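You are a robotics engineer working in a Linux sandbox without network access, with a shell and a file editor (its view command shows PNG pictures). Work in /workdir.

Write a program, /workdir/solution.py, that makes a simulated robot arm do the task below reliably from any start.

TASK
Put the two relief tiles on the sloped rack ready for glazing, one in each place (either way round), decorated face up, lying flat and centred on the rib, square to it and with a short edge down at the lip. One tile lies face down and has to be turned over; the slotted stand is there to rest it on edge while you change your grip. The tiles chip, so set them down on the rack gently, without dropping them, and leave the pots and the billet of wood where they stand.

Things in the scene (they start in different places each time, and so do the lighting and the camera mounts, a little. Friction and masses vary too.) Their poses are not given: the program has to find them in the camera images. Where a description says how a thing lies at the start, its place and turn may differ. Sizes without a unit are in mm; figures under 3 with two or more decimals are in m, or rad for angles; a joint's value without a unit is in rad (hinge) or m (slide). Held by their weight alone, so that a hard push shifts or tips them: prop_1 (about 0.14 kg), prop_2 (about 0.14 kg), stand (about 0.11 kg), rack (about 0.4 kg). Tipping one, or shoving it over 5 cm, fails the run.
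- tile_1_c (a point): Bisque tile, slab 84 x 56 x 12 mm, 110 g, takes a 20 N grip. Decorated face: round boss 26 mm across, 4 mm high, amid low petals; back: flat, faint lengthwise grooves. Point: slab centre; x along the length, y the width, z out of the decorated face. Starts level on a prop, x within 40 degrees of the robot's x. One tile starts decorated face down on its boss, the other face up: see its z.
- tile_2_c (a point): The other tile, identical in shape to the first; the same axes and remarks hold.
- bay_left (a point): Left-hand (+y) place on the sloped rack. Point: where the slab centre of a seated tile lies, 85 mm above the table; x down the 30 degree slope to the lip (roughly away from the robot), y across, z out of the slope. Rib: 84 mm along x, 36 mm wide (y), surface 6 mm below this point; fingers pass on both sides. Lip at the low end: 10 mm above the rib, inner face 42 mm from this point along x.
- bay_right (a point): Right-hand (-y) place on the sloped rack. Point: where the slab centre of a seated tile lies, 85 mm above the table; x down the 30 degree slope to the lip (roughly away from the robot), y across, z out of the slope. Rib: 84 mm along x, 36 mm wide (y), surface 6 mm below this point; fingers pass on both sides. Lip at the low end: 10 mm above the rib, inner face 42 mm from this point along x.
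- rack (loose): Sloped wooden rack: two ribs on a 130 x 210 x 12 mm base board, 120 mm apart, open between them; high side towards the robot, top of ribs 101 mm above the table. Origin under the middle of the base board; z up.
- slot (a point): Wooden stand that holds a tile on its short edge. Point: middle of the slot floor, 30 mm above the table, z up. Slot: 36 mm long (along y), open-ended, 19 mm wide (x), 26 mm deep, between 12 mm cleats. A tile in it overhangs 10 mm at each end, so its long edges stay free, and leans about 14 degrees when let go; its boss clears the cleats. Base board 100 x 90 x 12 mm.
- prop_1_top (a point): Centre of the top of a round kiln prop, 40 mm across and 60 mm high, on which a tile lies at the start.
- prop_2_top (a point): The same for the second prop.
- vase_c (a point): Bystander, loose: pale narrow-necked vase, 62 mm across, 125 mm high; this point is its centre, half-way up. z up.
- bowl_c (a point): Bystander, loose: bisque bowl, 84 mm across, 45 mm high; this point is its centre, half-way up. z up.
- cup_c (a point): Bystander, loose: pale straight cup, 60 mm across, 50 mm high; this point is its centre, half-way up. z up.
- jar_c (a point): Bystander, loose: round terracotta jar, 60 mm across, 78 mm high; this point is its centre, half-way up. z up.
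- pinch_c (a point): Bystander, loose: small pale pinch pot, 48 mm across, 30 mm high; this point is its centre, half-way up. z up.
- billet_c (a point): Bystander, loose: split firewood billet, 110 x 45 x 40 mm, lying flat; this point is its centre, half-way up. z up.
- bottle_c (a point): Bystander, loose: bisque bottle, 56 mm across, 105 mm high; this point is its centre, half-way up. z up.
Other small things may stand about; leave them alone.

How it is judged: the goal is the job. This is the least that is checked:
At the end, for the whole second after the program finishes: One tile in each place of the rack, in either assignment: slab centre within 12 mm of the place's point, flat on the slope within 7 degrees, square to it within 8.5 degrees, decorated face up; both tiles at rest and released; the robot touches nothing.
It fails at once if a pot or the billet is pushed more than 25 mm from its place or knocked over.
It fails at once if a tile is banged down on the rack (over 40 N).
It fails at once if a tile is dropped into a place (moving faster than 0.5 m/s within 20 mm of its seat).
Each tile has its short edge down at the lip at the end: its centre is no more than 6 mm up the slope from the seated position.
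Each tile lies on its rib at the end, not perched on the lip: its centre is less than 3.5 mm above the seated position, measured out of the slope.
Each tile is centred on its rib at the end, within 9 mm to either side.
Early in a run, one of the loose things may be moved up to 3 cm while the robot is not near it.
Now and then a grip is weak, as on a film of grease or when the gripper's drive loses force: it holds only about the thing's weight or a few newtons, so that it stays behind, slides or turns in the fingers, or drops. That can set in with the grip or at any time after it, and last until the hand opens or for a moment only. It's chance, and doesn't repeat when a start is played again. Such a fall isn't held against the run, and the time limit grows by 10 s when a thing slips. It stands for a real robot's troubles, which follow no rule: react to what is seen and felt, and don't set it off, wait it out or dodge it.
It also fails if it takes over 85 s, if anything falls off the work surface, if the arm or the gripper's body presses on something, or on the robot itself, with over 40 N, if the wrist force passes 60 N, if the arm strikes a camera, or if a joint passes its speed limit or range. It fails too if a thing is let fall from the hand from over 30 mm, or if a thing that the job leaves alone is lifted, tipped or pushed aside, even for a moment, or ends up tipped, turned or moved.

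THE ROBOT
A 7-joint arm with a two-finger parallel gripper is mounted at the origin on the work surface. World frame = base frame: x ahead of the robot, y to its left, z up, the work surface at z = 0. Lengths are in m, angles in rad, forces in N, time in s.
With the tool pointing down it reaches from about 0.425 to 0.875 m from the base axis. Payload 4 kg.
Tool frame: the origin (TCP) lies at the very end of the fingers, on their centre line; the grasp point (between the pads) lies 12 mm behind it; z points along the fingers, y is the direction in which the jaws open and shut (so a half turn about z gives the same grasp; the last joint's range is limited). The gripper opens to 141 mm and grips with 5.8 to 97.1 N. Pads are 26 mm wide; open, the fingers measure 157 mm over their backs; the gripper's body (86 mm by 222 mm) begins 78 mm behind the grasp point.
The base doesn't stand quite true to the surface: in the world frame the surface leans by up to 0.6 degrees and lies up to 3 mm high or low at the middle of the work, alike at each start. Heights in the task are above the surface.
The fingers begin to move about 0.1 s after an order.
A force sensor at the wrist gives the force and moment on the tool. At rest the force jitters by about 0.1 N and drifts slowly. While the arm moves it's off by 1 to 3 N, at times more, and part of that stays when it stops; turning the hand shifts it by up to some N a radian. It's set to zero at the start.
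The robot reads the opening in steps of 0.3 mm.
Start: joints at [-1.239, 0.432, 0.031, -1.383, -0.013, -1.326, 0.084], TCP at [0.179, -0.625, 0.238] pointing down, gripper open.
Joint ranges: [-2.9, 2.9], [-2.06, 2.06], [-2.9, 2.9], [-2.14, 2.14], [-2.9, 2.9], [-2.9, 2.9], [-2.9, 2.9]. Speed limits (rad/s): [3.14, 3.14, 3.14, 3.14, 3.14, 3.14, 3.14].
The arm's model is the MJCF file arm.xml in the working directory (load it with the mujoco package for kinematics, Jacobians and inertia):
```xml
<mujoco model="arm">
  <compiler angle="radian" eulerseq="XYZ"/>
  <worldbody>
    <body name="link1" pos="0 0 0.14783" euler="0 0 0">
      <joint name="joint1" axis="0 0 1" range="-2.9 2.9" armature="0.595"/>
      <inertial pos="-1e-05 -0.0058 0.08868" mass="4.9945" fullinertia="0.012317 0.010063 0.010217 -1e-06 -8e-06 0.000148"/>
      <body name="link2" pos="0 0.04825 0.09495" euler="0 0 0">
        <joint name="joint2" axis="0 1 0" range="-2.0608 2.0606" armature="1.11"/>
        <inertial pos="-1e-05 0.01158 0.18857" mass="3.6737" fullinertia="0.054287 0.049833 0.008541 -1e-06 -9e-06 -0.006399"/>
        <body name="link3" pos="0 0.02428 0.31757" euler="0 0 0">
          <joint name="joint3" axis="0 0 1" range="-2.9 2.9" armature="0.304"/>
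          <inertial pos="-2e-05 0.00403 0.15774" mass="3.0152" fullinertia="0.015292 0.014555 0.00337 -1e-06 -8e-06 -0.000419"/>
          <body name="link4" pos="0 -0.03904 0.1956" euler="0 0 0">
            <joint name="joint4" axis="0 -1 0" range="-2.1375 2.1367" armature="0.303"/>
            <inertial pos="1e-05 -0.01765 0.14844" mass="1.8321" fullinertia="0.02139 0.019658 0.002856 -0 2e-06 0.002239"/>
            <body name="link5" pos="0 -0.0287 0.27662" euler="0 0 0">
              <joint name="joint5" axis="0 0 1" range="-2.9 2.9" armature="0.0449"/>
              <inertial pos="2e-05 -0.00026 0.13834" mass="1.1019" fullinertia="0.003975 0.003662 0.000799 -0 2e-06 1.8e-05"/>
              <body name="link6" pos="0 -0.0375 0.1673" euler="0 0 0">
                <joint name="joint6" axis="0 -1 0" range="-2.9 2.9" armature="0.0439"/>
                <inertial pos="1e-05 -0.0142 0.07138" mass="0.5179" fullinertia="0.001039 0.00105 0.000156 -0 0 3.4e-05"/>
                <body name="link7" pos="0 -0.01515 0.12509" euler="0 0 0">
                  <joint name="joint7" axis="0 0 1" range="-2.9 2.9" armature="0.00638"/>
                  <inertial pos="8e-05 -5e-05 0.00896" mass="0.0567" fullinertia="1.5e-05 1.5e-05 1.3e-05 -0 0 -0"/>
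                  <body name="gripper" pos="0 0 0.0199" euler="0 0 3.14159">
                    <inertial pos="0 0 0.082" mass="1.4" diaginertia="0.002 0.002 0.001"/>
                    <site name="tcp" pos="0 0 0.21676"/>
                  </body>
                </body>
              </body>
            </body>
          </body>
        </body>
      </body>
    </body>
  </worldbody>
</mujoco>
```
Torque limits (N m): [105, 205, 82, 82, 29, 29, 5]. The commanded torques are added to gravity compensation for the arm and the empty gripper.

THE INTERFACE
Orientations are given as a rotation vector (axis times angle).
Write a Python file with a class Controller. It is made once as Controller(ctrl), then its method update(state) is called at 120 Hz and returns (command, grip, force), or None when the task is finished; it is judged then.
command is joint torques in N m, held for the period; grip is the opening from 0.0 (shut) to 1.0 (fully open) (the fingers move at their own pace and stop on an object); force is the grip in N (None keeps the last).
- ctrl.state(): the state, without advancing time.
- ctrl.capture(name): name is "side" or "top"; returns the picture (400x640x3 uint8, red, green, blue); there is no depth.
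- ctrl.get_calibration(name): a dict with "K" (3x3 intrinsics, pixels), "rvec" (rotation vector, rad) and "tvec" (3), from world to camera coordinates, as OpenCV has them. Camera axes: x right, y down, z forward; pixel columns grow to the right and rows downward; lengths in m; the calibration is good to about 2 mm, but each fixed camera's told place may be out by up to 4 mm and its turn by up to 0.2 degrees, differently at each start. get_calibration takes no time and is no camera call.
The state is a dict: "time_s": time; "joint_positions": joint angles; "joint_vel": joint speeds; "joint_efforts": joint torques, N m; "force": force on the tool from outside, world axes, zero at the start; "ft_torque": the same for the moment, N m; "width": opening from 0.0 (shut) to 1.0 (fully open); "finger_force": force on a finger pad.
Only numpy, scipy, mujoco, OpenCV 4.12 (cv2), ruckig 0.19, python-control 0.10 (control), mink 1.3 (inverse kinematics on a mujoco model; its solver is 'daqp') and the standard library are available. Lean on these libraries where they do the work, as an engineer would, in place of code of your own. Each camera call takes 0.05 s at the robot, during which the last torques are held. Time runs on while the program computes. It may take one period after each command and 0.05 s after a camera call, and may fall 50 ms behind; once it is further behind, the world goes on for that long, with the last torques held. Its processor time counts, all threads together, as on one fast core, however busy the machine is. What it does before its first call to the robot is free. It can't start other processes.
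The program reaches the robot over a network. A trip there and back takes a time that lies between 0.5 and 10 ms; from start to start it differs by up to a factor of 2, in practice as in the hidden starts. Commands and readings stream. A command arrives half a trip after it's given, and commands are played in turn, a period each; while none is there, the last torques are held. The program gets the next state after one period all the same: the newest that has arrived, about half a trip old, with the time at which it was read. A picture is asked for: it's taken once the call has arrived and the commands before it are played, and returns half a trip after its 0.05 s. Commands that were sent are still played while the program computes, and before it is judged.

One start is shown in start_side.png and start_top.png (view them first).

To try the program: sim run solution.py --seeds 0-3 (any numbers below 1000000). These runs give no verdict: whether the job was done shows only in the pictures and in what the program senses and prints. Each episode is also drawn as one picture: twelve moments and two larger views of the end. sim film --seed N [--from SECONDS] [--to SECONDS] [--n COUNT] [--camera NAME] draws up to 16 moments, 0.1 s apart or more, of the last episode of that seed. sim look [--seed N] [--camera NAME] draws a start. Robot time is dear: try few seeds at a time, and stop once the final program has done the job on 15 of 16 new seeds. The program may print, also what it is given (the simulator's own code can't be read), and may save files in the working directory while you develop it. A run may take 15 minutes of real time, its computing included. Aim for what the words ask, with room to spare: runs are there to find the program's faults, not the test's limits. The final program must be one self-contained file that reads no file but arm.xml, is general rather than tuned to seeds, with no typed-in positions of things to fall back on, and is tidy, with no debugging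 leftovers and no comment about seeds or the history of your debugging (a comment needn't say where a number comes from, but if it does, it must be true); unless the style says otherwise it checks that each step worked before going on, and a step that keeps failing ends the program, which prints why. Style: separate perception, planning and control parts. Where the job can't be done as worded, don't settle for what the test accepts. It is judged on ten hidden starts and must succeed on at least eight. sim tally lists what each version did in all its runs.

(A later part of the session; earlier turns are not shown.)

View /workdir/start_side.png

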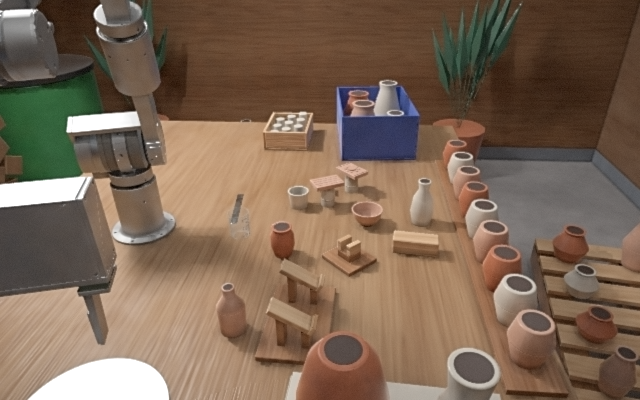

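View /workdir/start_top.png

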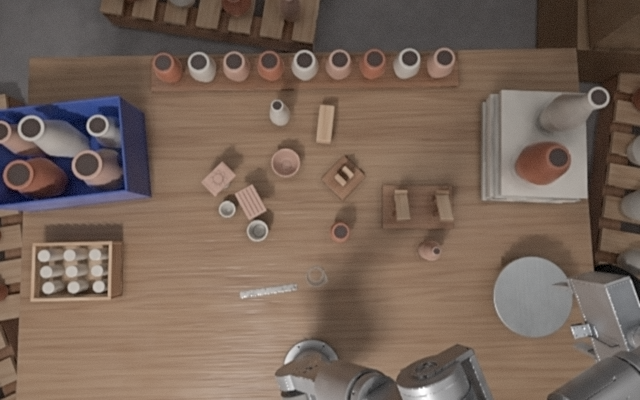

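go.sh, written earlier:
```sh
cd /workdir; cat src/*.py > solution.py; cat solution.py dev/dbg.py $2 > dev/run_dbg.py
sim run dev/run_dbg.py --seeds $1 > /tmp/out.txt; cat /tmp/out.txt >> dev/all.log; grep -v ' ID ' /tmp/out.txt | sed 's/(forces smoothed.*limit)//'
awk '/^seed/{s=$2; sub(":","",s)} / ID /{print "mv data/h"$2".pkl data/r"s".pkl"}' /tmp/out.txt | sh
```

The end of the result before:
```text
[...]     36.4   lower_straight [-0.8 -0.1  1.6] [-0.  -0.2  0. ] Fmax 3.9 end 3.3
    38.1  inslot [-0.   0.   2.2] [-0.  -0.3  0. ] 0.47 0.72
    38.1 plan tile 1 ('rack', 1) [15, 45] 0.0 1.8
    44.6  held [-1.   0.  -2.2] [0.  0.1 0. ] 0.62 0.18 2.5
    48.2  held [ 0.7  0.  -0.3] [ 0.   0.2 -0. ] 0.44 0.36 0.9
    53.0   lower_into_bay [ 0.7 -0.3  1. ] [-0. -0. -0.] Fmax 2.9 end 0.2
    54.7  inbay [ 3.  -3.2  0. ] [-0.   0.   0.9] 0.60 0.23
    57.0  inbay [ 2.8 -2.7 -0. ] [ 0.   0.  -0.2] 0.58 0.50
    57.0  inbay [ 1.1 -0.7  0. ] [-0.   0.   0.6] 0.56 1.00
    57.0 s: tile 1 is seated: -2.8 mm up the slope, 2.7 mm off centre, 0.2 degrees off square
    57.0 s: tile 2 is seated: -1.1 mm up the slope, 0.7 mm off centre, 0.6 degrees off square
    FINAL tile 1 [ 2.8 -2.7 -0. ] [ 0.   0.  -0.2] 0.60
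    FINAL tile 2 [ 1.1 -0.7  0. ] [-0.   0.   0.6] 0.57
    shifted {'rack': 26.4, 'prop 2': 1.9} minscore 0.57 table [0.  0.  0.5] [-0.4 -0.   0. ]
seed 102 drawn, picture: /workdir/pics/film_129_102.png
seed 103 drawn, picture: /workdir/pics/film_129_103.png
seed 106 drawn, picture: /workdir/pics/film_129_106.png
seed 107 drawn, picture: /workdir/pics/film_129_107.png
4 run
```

```bash
cd /workdir; cat > dev/sc2.py <<'E'
from v import *
ims=[]
for a in sys.argv[1:]:
    s,t=a.split(':');L,pics,cams=pickle.load(open(f'data/r{s}.pkl','rb'))
    i=np.argmin([abs(p['state']['time_s']-float(t)) for p in pics]);P=pics[min(i+1,len(pics)-1)]['poses']
    vs=views(pics[i],cams)
    print(s,[(round(p['state']['time_s']),(p['poses']['rack'][:3,3]/MM).round(1),round(yaw(p['poses']['rack']),1)) for p in (pics[3],pics[4],pics[-1])])
    for v in vs: ims+=[crop(v,it,P['rack'][:3,3]+.05*UP,48,5) for it in([],[(SHAPES[k],P[k]) for k in ('rack',*TILES)])]
cv2.imwrite('pics/z1.png',grid(ims,4))
E
python dev/sc2.py 106:53.7 103:48.6 107:57
```

View /workdir/pics/z1.png

```text
106 [(5, array([ 483.1, -306.4,    3.6]), np.float64(-1.5)), (7, array([ 511.6, -316. ,    3.6]), np.float64(-3.0)), (70, array([ 513.5, -316.1,    3.6]), np.float64(-3.2))]
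103 [(5, array([ 485.5, -295.1,    2.5]), np.float64(10.4)), (7, array([ 472.9, -305.8,    2.5]), np.float64(10.1)), (63, array([ 472.9, -305.8,    2.5]), np.float64(10.3))]
107 [(5, array([ 568.4, -379.6,    3.7]), np.float64(0.8)), (8, array([ 556.3, -403.4,    3.7]), np.float64(0.5)), (57, array([ 556.3, -403.4,    3.7]), np.float64(0.5))]
```

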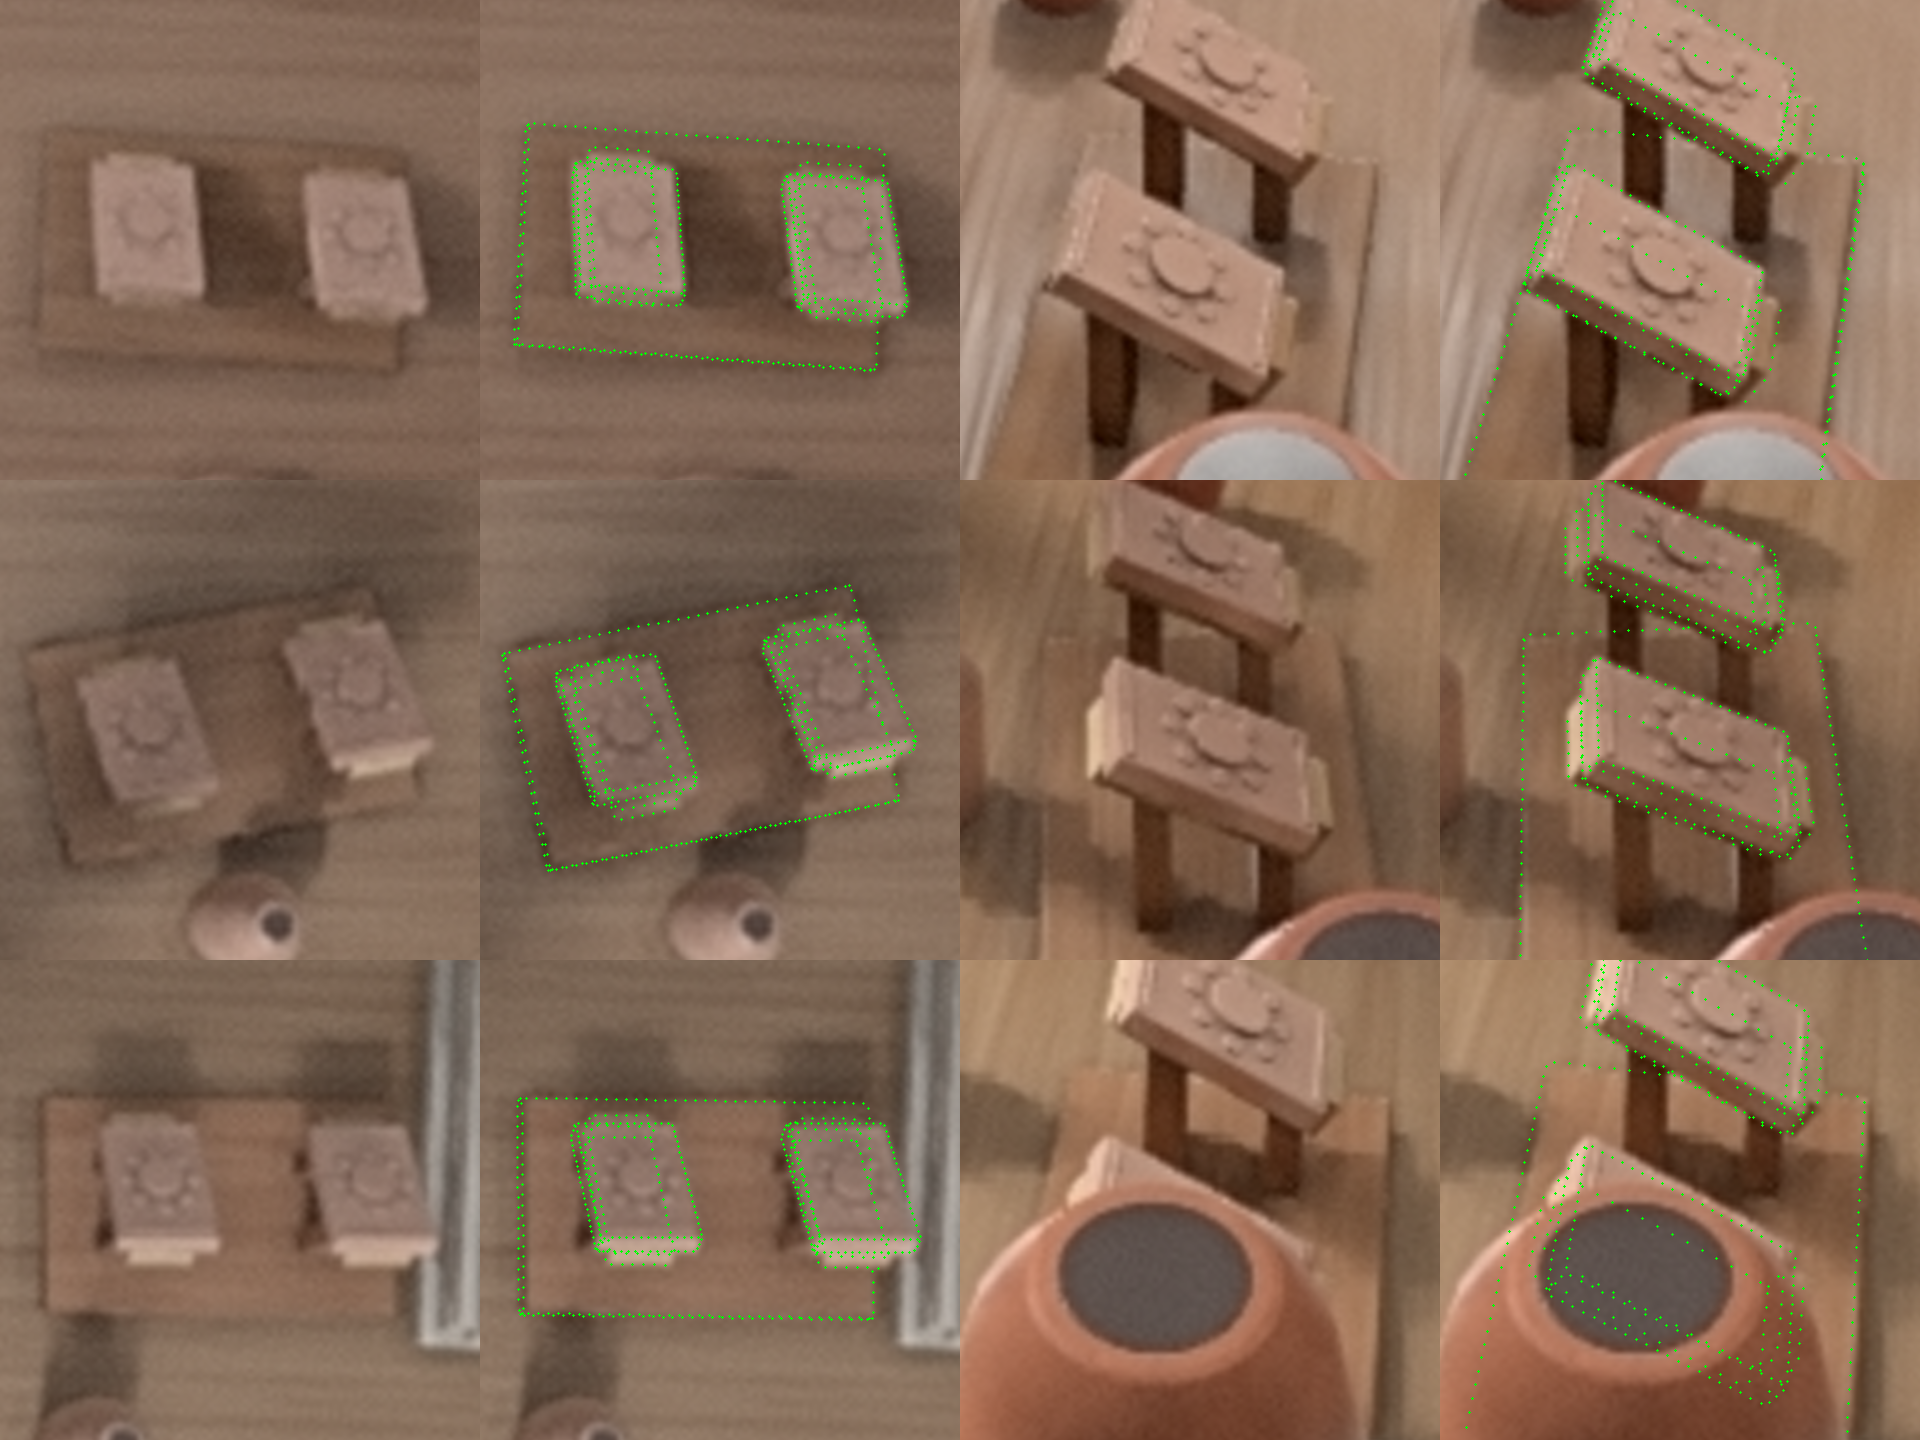

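```bash
cd /workdir; PYTHONPATH=dev python - <<'E'
from ed import *
sub(C,'''    """The tile lying on a bay's rib, unless the views clearly show it some other way."""''','''    """The tile lying on a bay's rib, unless the views clearly show it some other way that is not sunk in the rib."""''')
sub(C,'''    return anyhow if anyhow.score > lying.score + 0.1 else lying''','''    return anyhow if anyhow.score > lying.score + 0.1 and (inverse(bay) @ anyhow.pose)[2, 3] > 0 else lying''')
sub(F,'''        """The bay in which a tile is properly seated, or None."""''','''        """The bay in which a tile is properly seated, or None.

        A tile that lies flat cannot be past the lip, so more error is allowed for in that direction.
        """''')
sub(F,'''            if ((abs(seat[:3, 3]) < np.array([4.5, 6.5, 3]) * MM).all()
''','''            down, across, out = seat[:3, 3] / MM
            if (-4.5 < down < 7 and abs(across) < 6.5 and abs(out) < 3
''')
sub(F,'''        scene.refine("rack", views, NUDGED)
''','')
sub(F,'tool_at(-6 * MM, 8 * MM)','tool_at(-7.5 * MM, 8 * MM)')
sub(F,'tool_at(-5 * MM, -4 * MM)','tool_at(-6 * MM, -4 * MM)')
sub(F,'= 0.008, 1.8','= 0.01, 1.8')
E
cat src/*.py > solution.py; awk 'length>120' solution.py; python -m pyflakes solution.py 2>&1 | head
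export OMP_NUM_THREADS=1; for i in 0 10 20 30; do python dev/d4.py $i $((i+10)) > /tmp/q$i & done; wait; for i in 100 112 124 136; do python dev/d4.py $i $((i+12)) > /tmp/q$i & done; wait; cat /tmp/q* | awk '{printf "%s:%s%s ",$1,$2,(/inf/?"INF":"")}'; echo
sim run solution.py --seeds 200-207 | sed 's/(forces smoothed.*limit)//' | tee dev/final2.log
```

```text
0:0.58 1:0.57 2:0.56 3:0.47 4:0.51 5:0.52 6:0.56 7:0.42 8:0.52 9:0.39 10:0.49 11:0.41 12:0.48 13:0.47 14:0.52 15:0.48 16:0.52 17:0.41 18:0.49 19:0.55 100:0.48 101:0.56 102:0.35 103:0.43 104:0.5 105:0.49 106:0.5 107:0.61 108:0.49 109:0.51 110:0.42 111:0.51 112:0.57 113:0.46 114:0.42 115:0.48 116:0.57 117:0.36 118:0.45 119:0.45 120:0.43 121:0.5 122:0.46 123:0.45 124:0.36 125:0.52 126:0.53 127:0.51 128:0.52 129:0.57 130:0.57 131:0.55 132:0.47 133:0.5 134:0.44 135:0.32 136:0.56 137:0.54 138:0.44 139:0.46 140:0.39 141:0.48 142:0.48 143:0.47 144:0.29 145:0.54 146:0.47 147:0.4 20:0.42 21:0.3 22:0.49 23:0.44 24:0.56 25:0.34 26:0.5 27:0.46 28:0.54 29:0.58 30:0.54 31:0.38 32:0.56 33:0.52 34:0.45 35:0.53 36:0.34 37:0.44 38:0.45 39:0.44 
seed 200: ran (57.63 s, 3.62 s of it while the program computed)
  peaks : {'wrist_N': 3.57, 'joint_speed': 0.73}
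  printed:
    5.2 s: rack moved
    26.1 s: the grip on tile 2 is weak
    56.1 s: tile 1 is seated: -1.7 mm up the slope, 1.1 mm off centre, 0.4 degrees off square
    56.1 s: tile 2 is seated: -1.4 mm up the slope, 0.4 mm off centre, 0.5 degrees off square
seed 201: ran (81.63 s, 5.7 s of it while the program computed)
  peaks : {'wrist_N': 4.66, 'joint_speed': 0.73}
  printed:
    5.2 s: rack moved
    30.5 s: tile 1 has shifted in the fingers
    32.0 s: tile 1 has shifted in the fingers
    33.5 s: tile 1 has shifted in the fingers
    45.3 s: the grip on tile 1 is weak
    62.7 s: tile 1 has shifted in the fingers
    67.5 s: tile 1 met something above its rib
    71.6 s: tile 1 met something above its rib
    80.1 s: tile 1 is seated: -2.5 mm up the slope, 1.6 mm off centre, 0.7 degrees off square
    80.1 s: tile 2 is seated: -0.5 mm up the slope, 0.2 mm off centre, 0.6 degrees off square
seed 202: ran (52.39 s, 2.72 s of it while the program computed)
  peaks : {'wrist_N': 3.84, 'joint_speed': 0.74}
  printed:
    5.2 s: rack moved
    50.9 s: tile 1 is seated: -0.2 mm up the slope, 0.8 mm off centre, 0.4 degrees off square
    50.9 s: tile 2 is seated: -1.0 mm up the slope, 0.3 mm off centre, 0.4 degrees off square
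seed 203: ran (55.17 s, 3.23 s of it while the program computed)
  peaks : {'wrist_N': 4.42, 'joint_speed': 0.72}
  printed:
    5.2 s: rack moved
    37.8 s: the grip on tile 1 is weak
    53.6 s: tile 1 is seated: -2.6 mm up the slope, 1.4 mm off centre, 1.5 degrees off square
    53.6 s: tile 2 is seated: -1.3 mm up the slope, 0.3 mm off centre, 1.0 degrees off square
seed 204: ran (55.61 s, 3.44 s of it while the program computed)
  peaks : {'wrist_N': 3.88, 'joint_speed': 0.72}
  printed:
    5.3 s: rack moved
    54.1 s: tile 1 is seated: -0.8 mm up the slope, 1.2 mm off centre, 0.3 degrees off square
    54.1 s: tile 2 is seated: -3.1 mm up the slope, 0.5 mm off centre, 0.4 degrees off square
seed 205: ran (53.38 s, 3.7 s of it while the program computed)
  peaks : {'wrist_N': 3.81, 'joint_speed': 0.53}
  printed:
    5.3 s: rack moved
    51.9 s: tile 1 is seated: -2.9 mm up the slope, 0.5 mm off centre, 0.5 degrees off square
    51.9 s: tile 2 is seated: -2.1 mm up the slope, 0.9 mm off centre, 0.4 degrees off square
seed 206: ran (54.2 s, 3.54 s of it while the program computed)
  peaks : {'wrist_N': 4.27, 'joint_speed': 0.74}
  printed:
    5.3 s: rack moved
    52.7 s: tile 1 is seated: -1.7 mm up the slope, 1.9 mm off centre, 1.0 degrees off square
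    52.7 s: tile 2 is seated: 0.7 mm up the slope, 0.4 mm off centre, 0.2 degrees off square
seed 207: ran (53.04 s, 3.42 s of it while the program computed)
  peaks : {'wrist_N': 4.1, 'joint_speed': 0.56}
  printed:
    5.2 s: rack moved
    51.5 s: tile 1 is seated: -2.1 mm up the slope, 0.7 mm off centre, 0.7 degrees off square
    51.5 s: tile 2 is seated: -2.3 mm up the slope, 0.1 mm off centre, 0.9 degrees off square
seed 200 drawn, picture: /workdir/pics/film_137_200.png
seed 201 drawn, picture: /workdir/pics/film_137_201.png
seed 202 drawn, picture: /workdir/pics/film_137_202.png
seed 203 drawn, picture: /workdir/pics/film_137_203.png
seed 204 drawn, picture: /workdir/pics/film_137_204.png
seed 205 drawn, picture: /workdir/pics/film_137_205.png
seed 206 drawn, picture: /workdir/pics/film_137_206.png
seed 207 drawn, picture: /workdir/pics/film_137_207.png
8 run
```

```bash
cd /workdir; sim film --seed 201 --from 26 --to 72 --n 16 --camera side; sh dev/go.sh 201
```

View /workdir/pics/film_137_201.png

```text
picture: /workdir/pics/part_1_201.png
seed 201: ran (59.47 s, 4.19 s of it while the program computed)
  peaks : {'wrist_N': 4.86, 'joint_speed': 0.73}
  printed:
    5.2  MOVED rack [-10.1 -19.   -0. ]
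    5.2 s: rack moved
    5.2 plan tile 2 ('rack', 0) [38, 8] 0.1 0.3
    11.4  held [0.4 0.  0.9] [0. 0. 0.] 0.46 0.49 1.0
    13.8  held [0.9 0.  0.6] [-0.   0.2 -0. ] 0.43 0.48 1.2
    18.3   lower_into_bay [ 2.7 -0.8  1.6] [-0.  -0.1 -0.1] Fmax 4.7 end 4.7
    20.0  inbay [0.3 0.2 0. ] [ 0.  -0.  -0.3] 0.53 0.74
    20.0 plan tile 1 ('stand', 1) [38, 52] 0.0 0.0
    27.1  held [ 0.2 -0.   1.2] [ 0.   0.1 -0. ] 0.56 0.50 1.3
    30.3  held [ -6.6   0.  -22.6] [  0.  -17.1  -0. ] 0.54 0.42 35.8
    30.3 s: tile 1 has shifted in the fingers
    31.8  held [11.1  0.  17.1] [ 0.  16.7  0. ] 0.53 0.61 32.5
    31.8 s: tile 1 has shifted in the fingers
    33.4  held [0.1 0.  0.5] [0. 0. 0.] 0.44 0.24 0.5
    36.5   lower_straight [-1.6 -0.5  0.2] [ 0.1 -0.1  0. ] Fmax 5.8 end 5.2
    38.2  inslot [-0.1 -0.3 -0.4] [-0.1  0.3  0. ] 0.53 0.53
    38.2 plan tile 1 ('rack', 1) [15, 45] 1.6 1.0
    44.9  held [-0.4 -0.   1.2] [ 0.  -0.3  0. ] 0.62 0.36 1.5
    48.6  held [-1.1 -0.  -0.7] [ 0.  -0.1 -0. ] 0.58 0.38 1.4
    53.8   lower_into_bay [ 3.7 -0.2  2.1] [ 0.  -0.1 -0. ] Fmax 4.2 end 2.3
    55.6  inbay [3.5 2.5 0. ] [ 0.  -0.   0.5] 0.51 0.50
    58.0  inbay [2.5 0.5 0. ] [-0.  -0.   0.3] 0.58 1.00
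    58.0  inbay [ 1.5 -0.5  0. ] [ 0.  -0.  -0.1] 0.57 1.00
    58.0 s: tile 1 is seated: -2.5 mm up the slope, 0.5 mm off centre, 0.3 degrees off square
    58.0 s: tile 2 is seated: -1.5 mm up the slope, 0.5 mm off centre, 0.1 degrees off square
    FINAL tile 1 [2.5 0.5 0. ] [-0.  -0.   0.3] 0.51
    FINAL tile 2 [ 1.5 -0.5  0. ] [ 0.  -0.  -0.1] 0.53
    shifted {'rack': 21.5} minscore 0.51 table [0.  0.  0.6] [-0.4  0.1  0. ]
seed 201 drawn, picture: /workdir/pics/film_138_201.png
1 run
```

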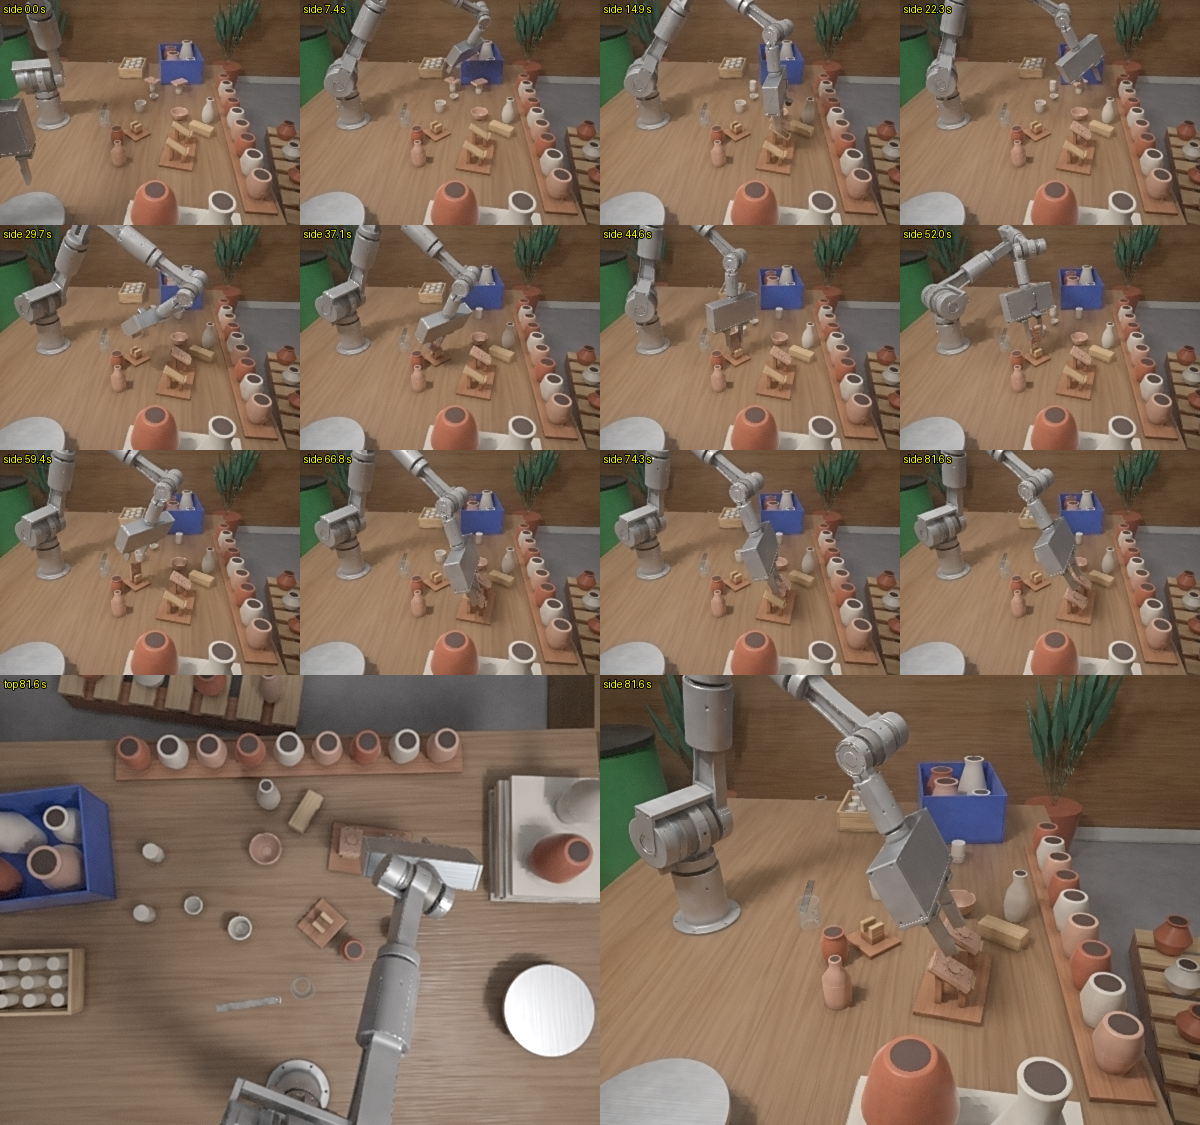

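```bash
cd /workdir; python dev/h2.py 201 30.3 31.8 33.4; cat > dev/h3.py <<'E'
from v import *
import re,common
rng=np.random.default_rng(0)
src=open('src/c_perc.py').read();src=src[src.index('def find_held_tile'):src.index('def find_tile_in_bay')].replace('return found, change(found)','return firm,loose,found')
exec(src)
def dist(a,b): return np.linalg.norm(apply(a,TILE.points)-apply(b,TILE.points),axis=1).max()/MM
out=[]
for s in sorted(int(re.findall(r'\d+',f)[0]) for f in glob.glob('data/r*.pkl'))[int(sys.argv[1])::4]:
    try: L,pics,cams=pickle.load(open(f'data/r{s}.pkl','rb'))
    except Exception: continue
    if 40<=s<=47: continue
    sc=Scene(views(pics[0],cams));G=None
    for p,nx in zip(pics,pics[1:]):
        if p['state']['width']>.42 or not p['poses']: G=None;continue
        T=arm.tool_pose(p['state']['joint_positions']);sc.poses={k:v for k,v in p['poses'].items() if k in SHAPES}
        if G is None: t=min(TILES,key=lambda t:distance(nx['poses'][t],T));G=inverse(T)@nx['poses'][t]
        if np.linalg.norm(G[:3,3])>.03: continue
        vs=views(p,cams);E=T@G
        for k in range(5):
            X=E@turn(y=rng.normal()*(0,.02,.25,.5,.1)[k])@shift(*rng.uniform(-1,1,3)*[12,0,8]*MM*(0,.25,1,1,1)[k])
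            f,l,g=find_held_tile(sc,t,vs,X,T)
            out.append((s,p['state']['time_s'],k,dist(X,E),dist(l.pose,X),dist(l.pose,E),dist(g.pose,E),f.score,f.seen,sc.merit(t,f,vs),l.score,l.seen,sc.merit(t,l,vs)))
np.save(f'/tmp/h{sys.argv[1]}.npy',out)
E
cat > dev/h4.py <<'E'
import numpy as np;np.set_printoptions(precision=2,suppress=True,linewidth=200,threshold=9999)
A=np.vstack([np.load(f'/tmp/h{i}.npy') for i in range(4)])
n=A[A[:,2]<2];print(len(n),'no-slip; wrong results',(n[:,6]>7).sum());b=n[n[:,5]>7];print(b[np.argsort(b[:,9]-b[:,12])][:15])
print('firm merit pct',np.percentile(n[:,9],[0,2,10,50]))
p=A[A[:,3]>9];print(len(p),'slips; found',(p[:,6]<6).sum(),'loose right',(p[:,5]<6).sum());p=p[p[:,5]<6]
print('lead pct',np.percentile(p[:,12]-p[:,9],[5,10,25,50]),'firm merit',np.percentile(p[:,9],[50,75,90,95]),'loose merit',np.percentile(p[:,12],[5,10,25,50]))
E
export OMP_NUM_THREADS=1; for i in 0 1 2 3; do python dev/h3.py $i & done; wait; python dev/h4.py
```

View /workdir/pics/z1.png

```text
134 no-slip; wrong results 2
[[201.    30.32   1.     2.57  26.09  24.09  24.09   0.55   0.19   0.65   0.5    0.41   0.89]
 [201.    30.32   0.     0.    35.76  35.76  35.76   0.57   0.19   0.7    0.54   0.42   0.91]
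 [201.    33.37   1.     1.15  10.13  10.04   1.74   0.49   0.21   0.62   0.49   0.31   0.81]
 [201.    33.37   0.     0.     9.69   9.69   1.3    0.51   0.21   0.63   0.49   0.31   0.81]
 [103.    27.71   1.     2.86   8.51   7.51   2.46   0.23   0.25   0.62   0.45   0.22   0.79]
 [106.    40.98   0.     0.    12.17  12.17   0.41   0.51   0.17   0.59   0.64   0.2    0.74]
 [106.    40.98   1.     3.03  12.88  12.24   1.36   0.5    0.17   0.6    0.63   0.2    0.73]
 [ 21.    47.11   1.     2.51  14.62  15.93   2.22   0.35   0.12   0.36   0.43   0.12   0.45]
 [103.    27.71   0.     0.     8.4    8.4    1.43   0.34   0.25   0.73   0.45   0.22   0.79]
 [ 21.    47.11   0.     0.    14.26  14.26   1.83   0.36   0.11   0.37   0.37   0.14   0.41]]
firm merit pct [0.36 0.59 0.76 0.97]
165 slips; found 134 loose right 143
lead pct [0.13 0.19 0.3  0.41] firm merit [0.59 0.7  0.83 0.91] loose merit [0.79 0.83 0.92 1.01]
```

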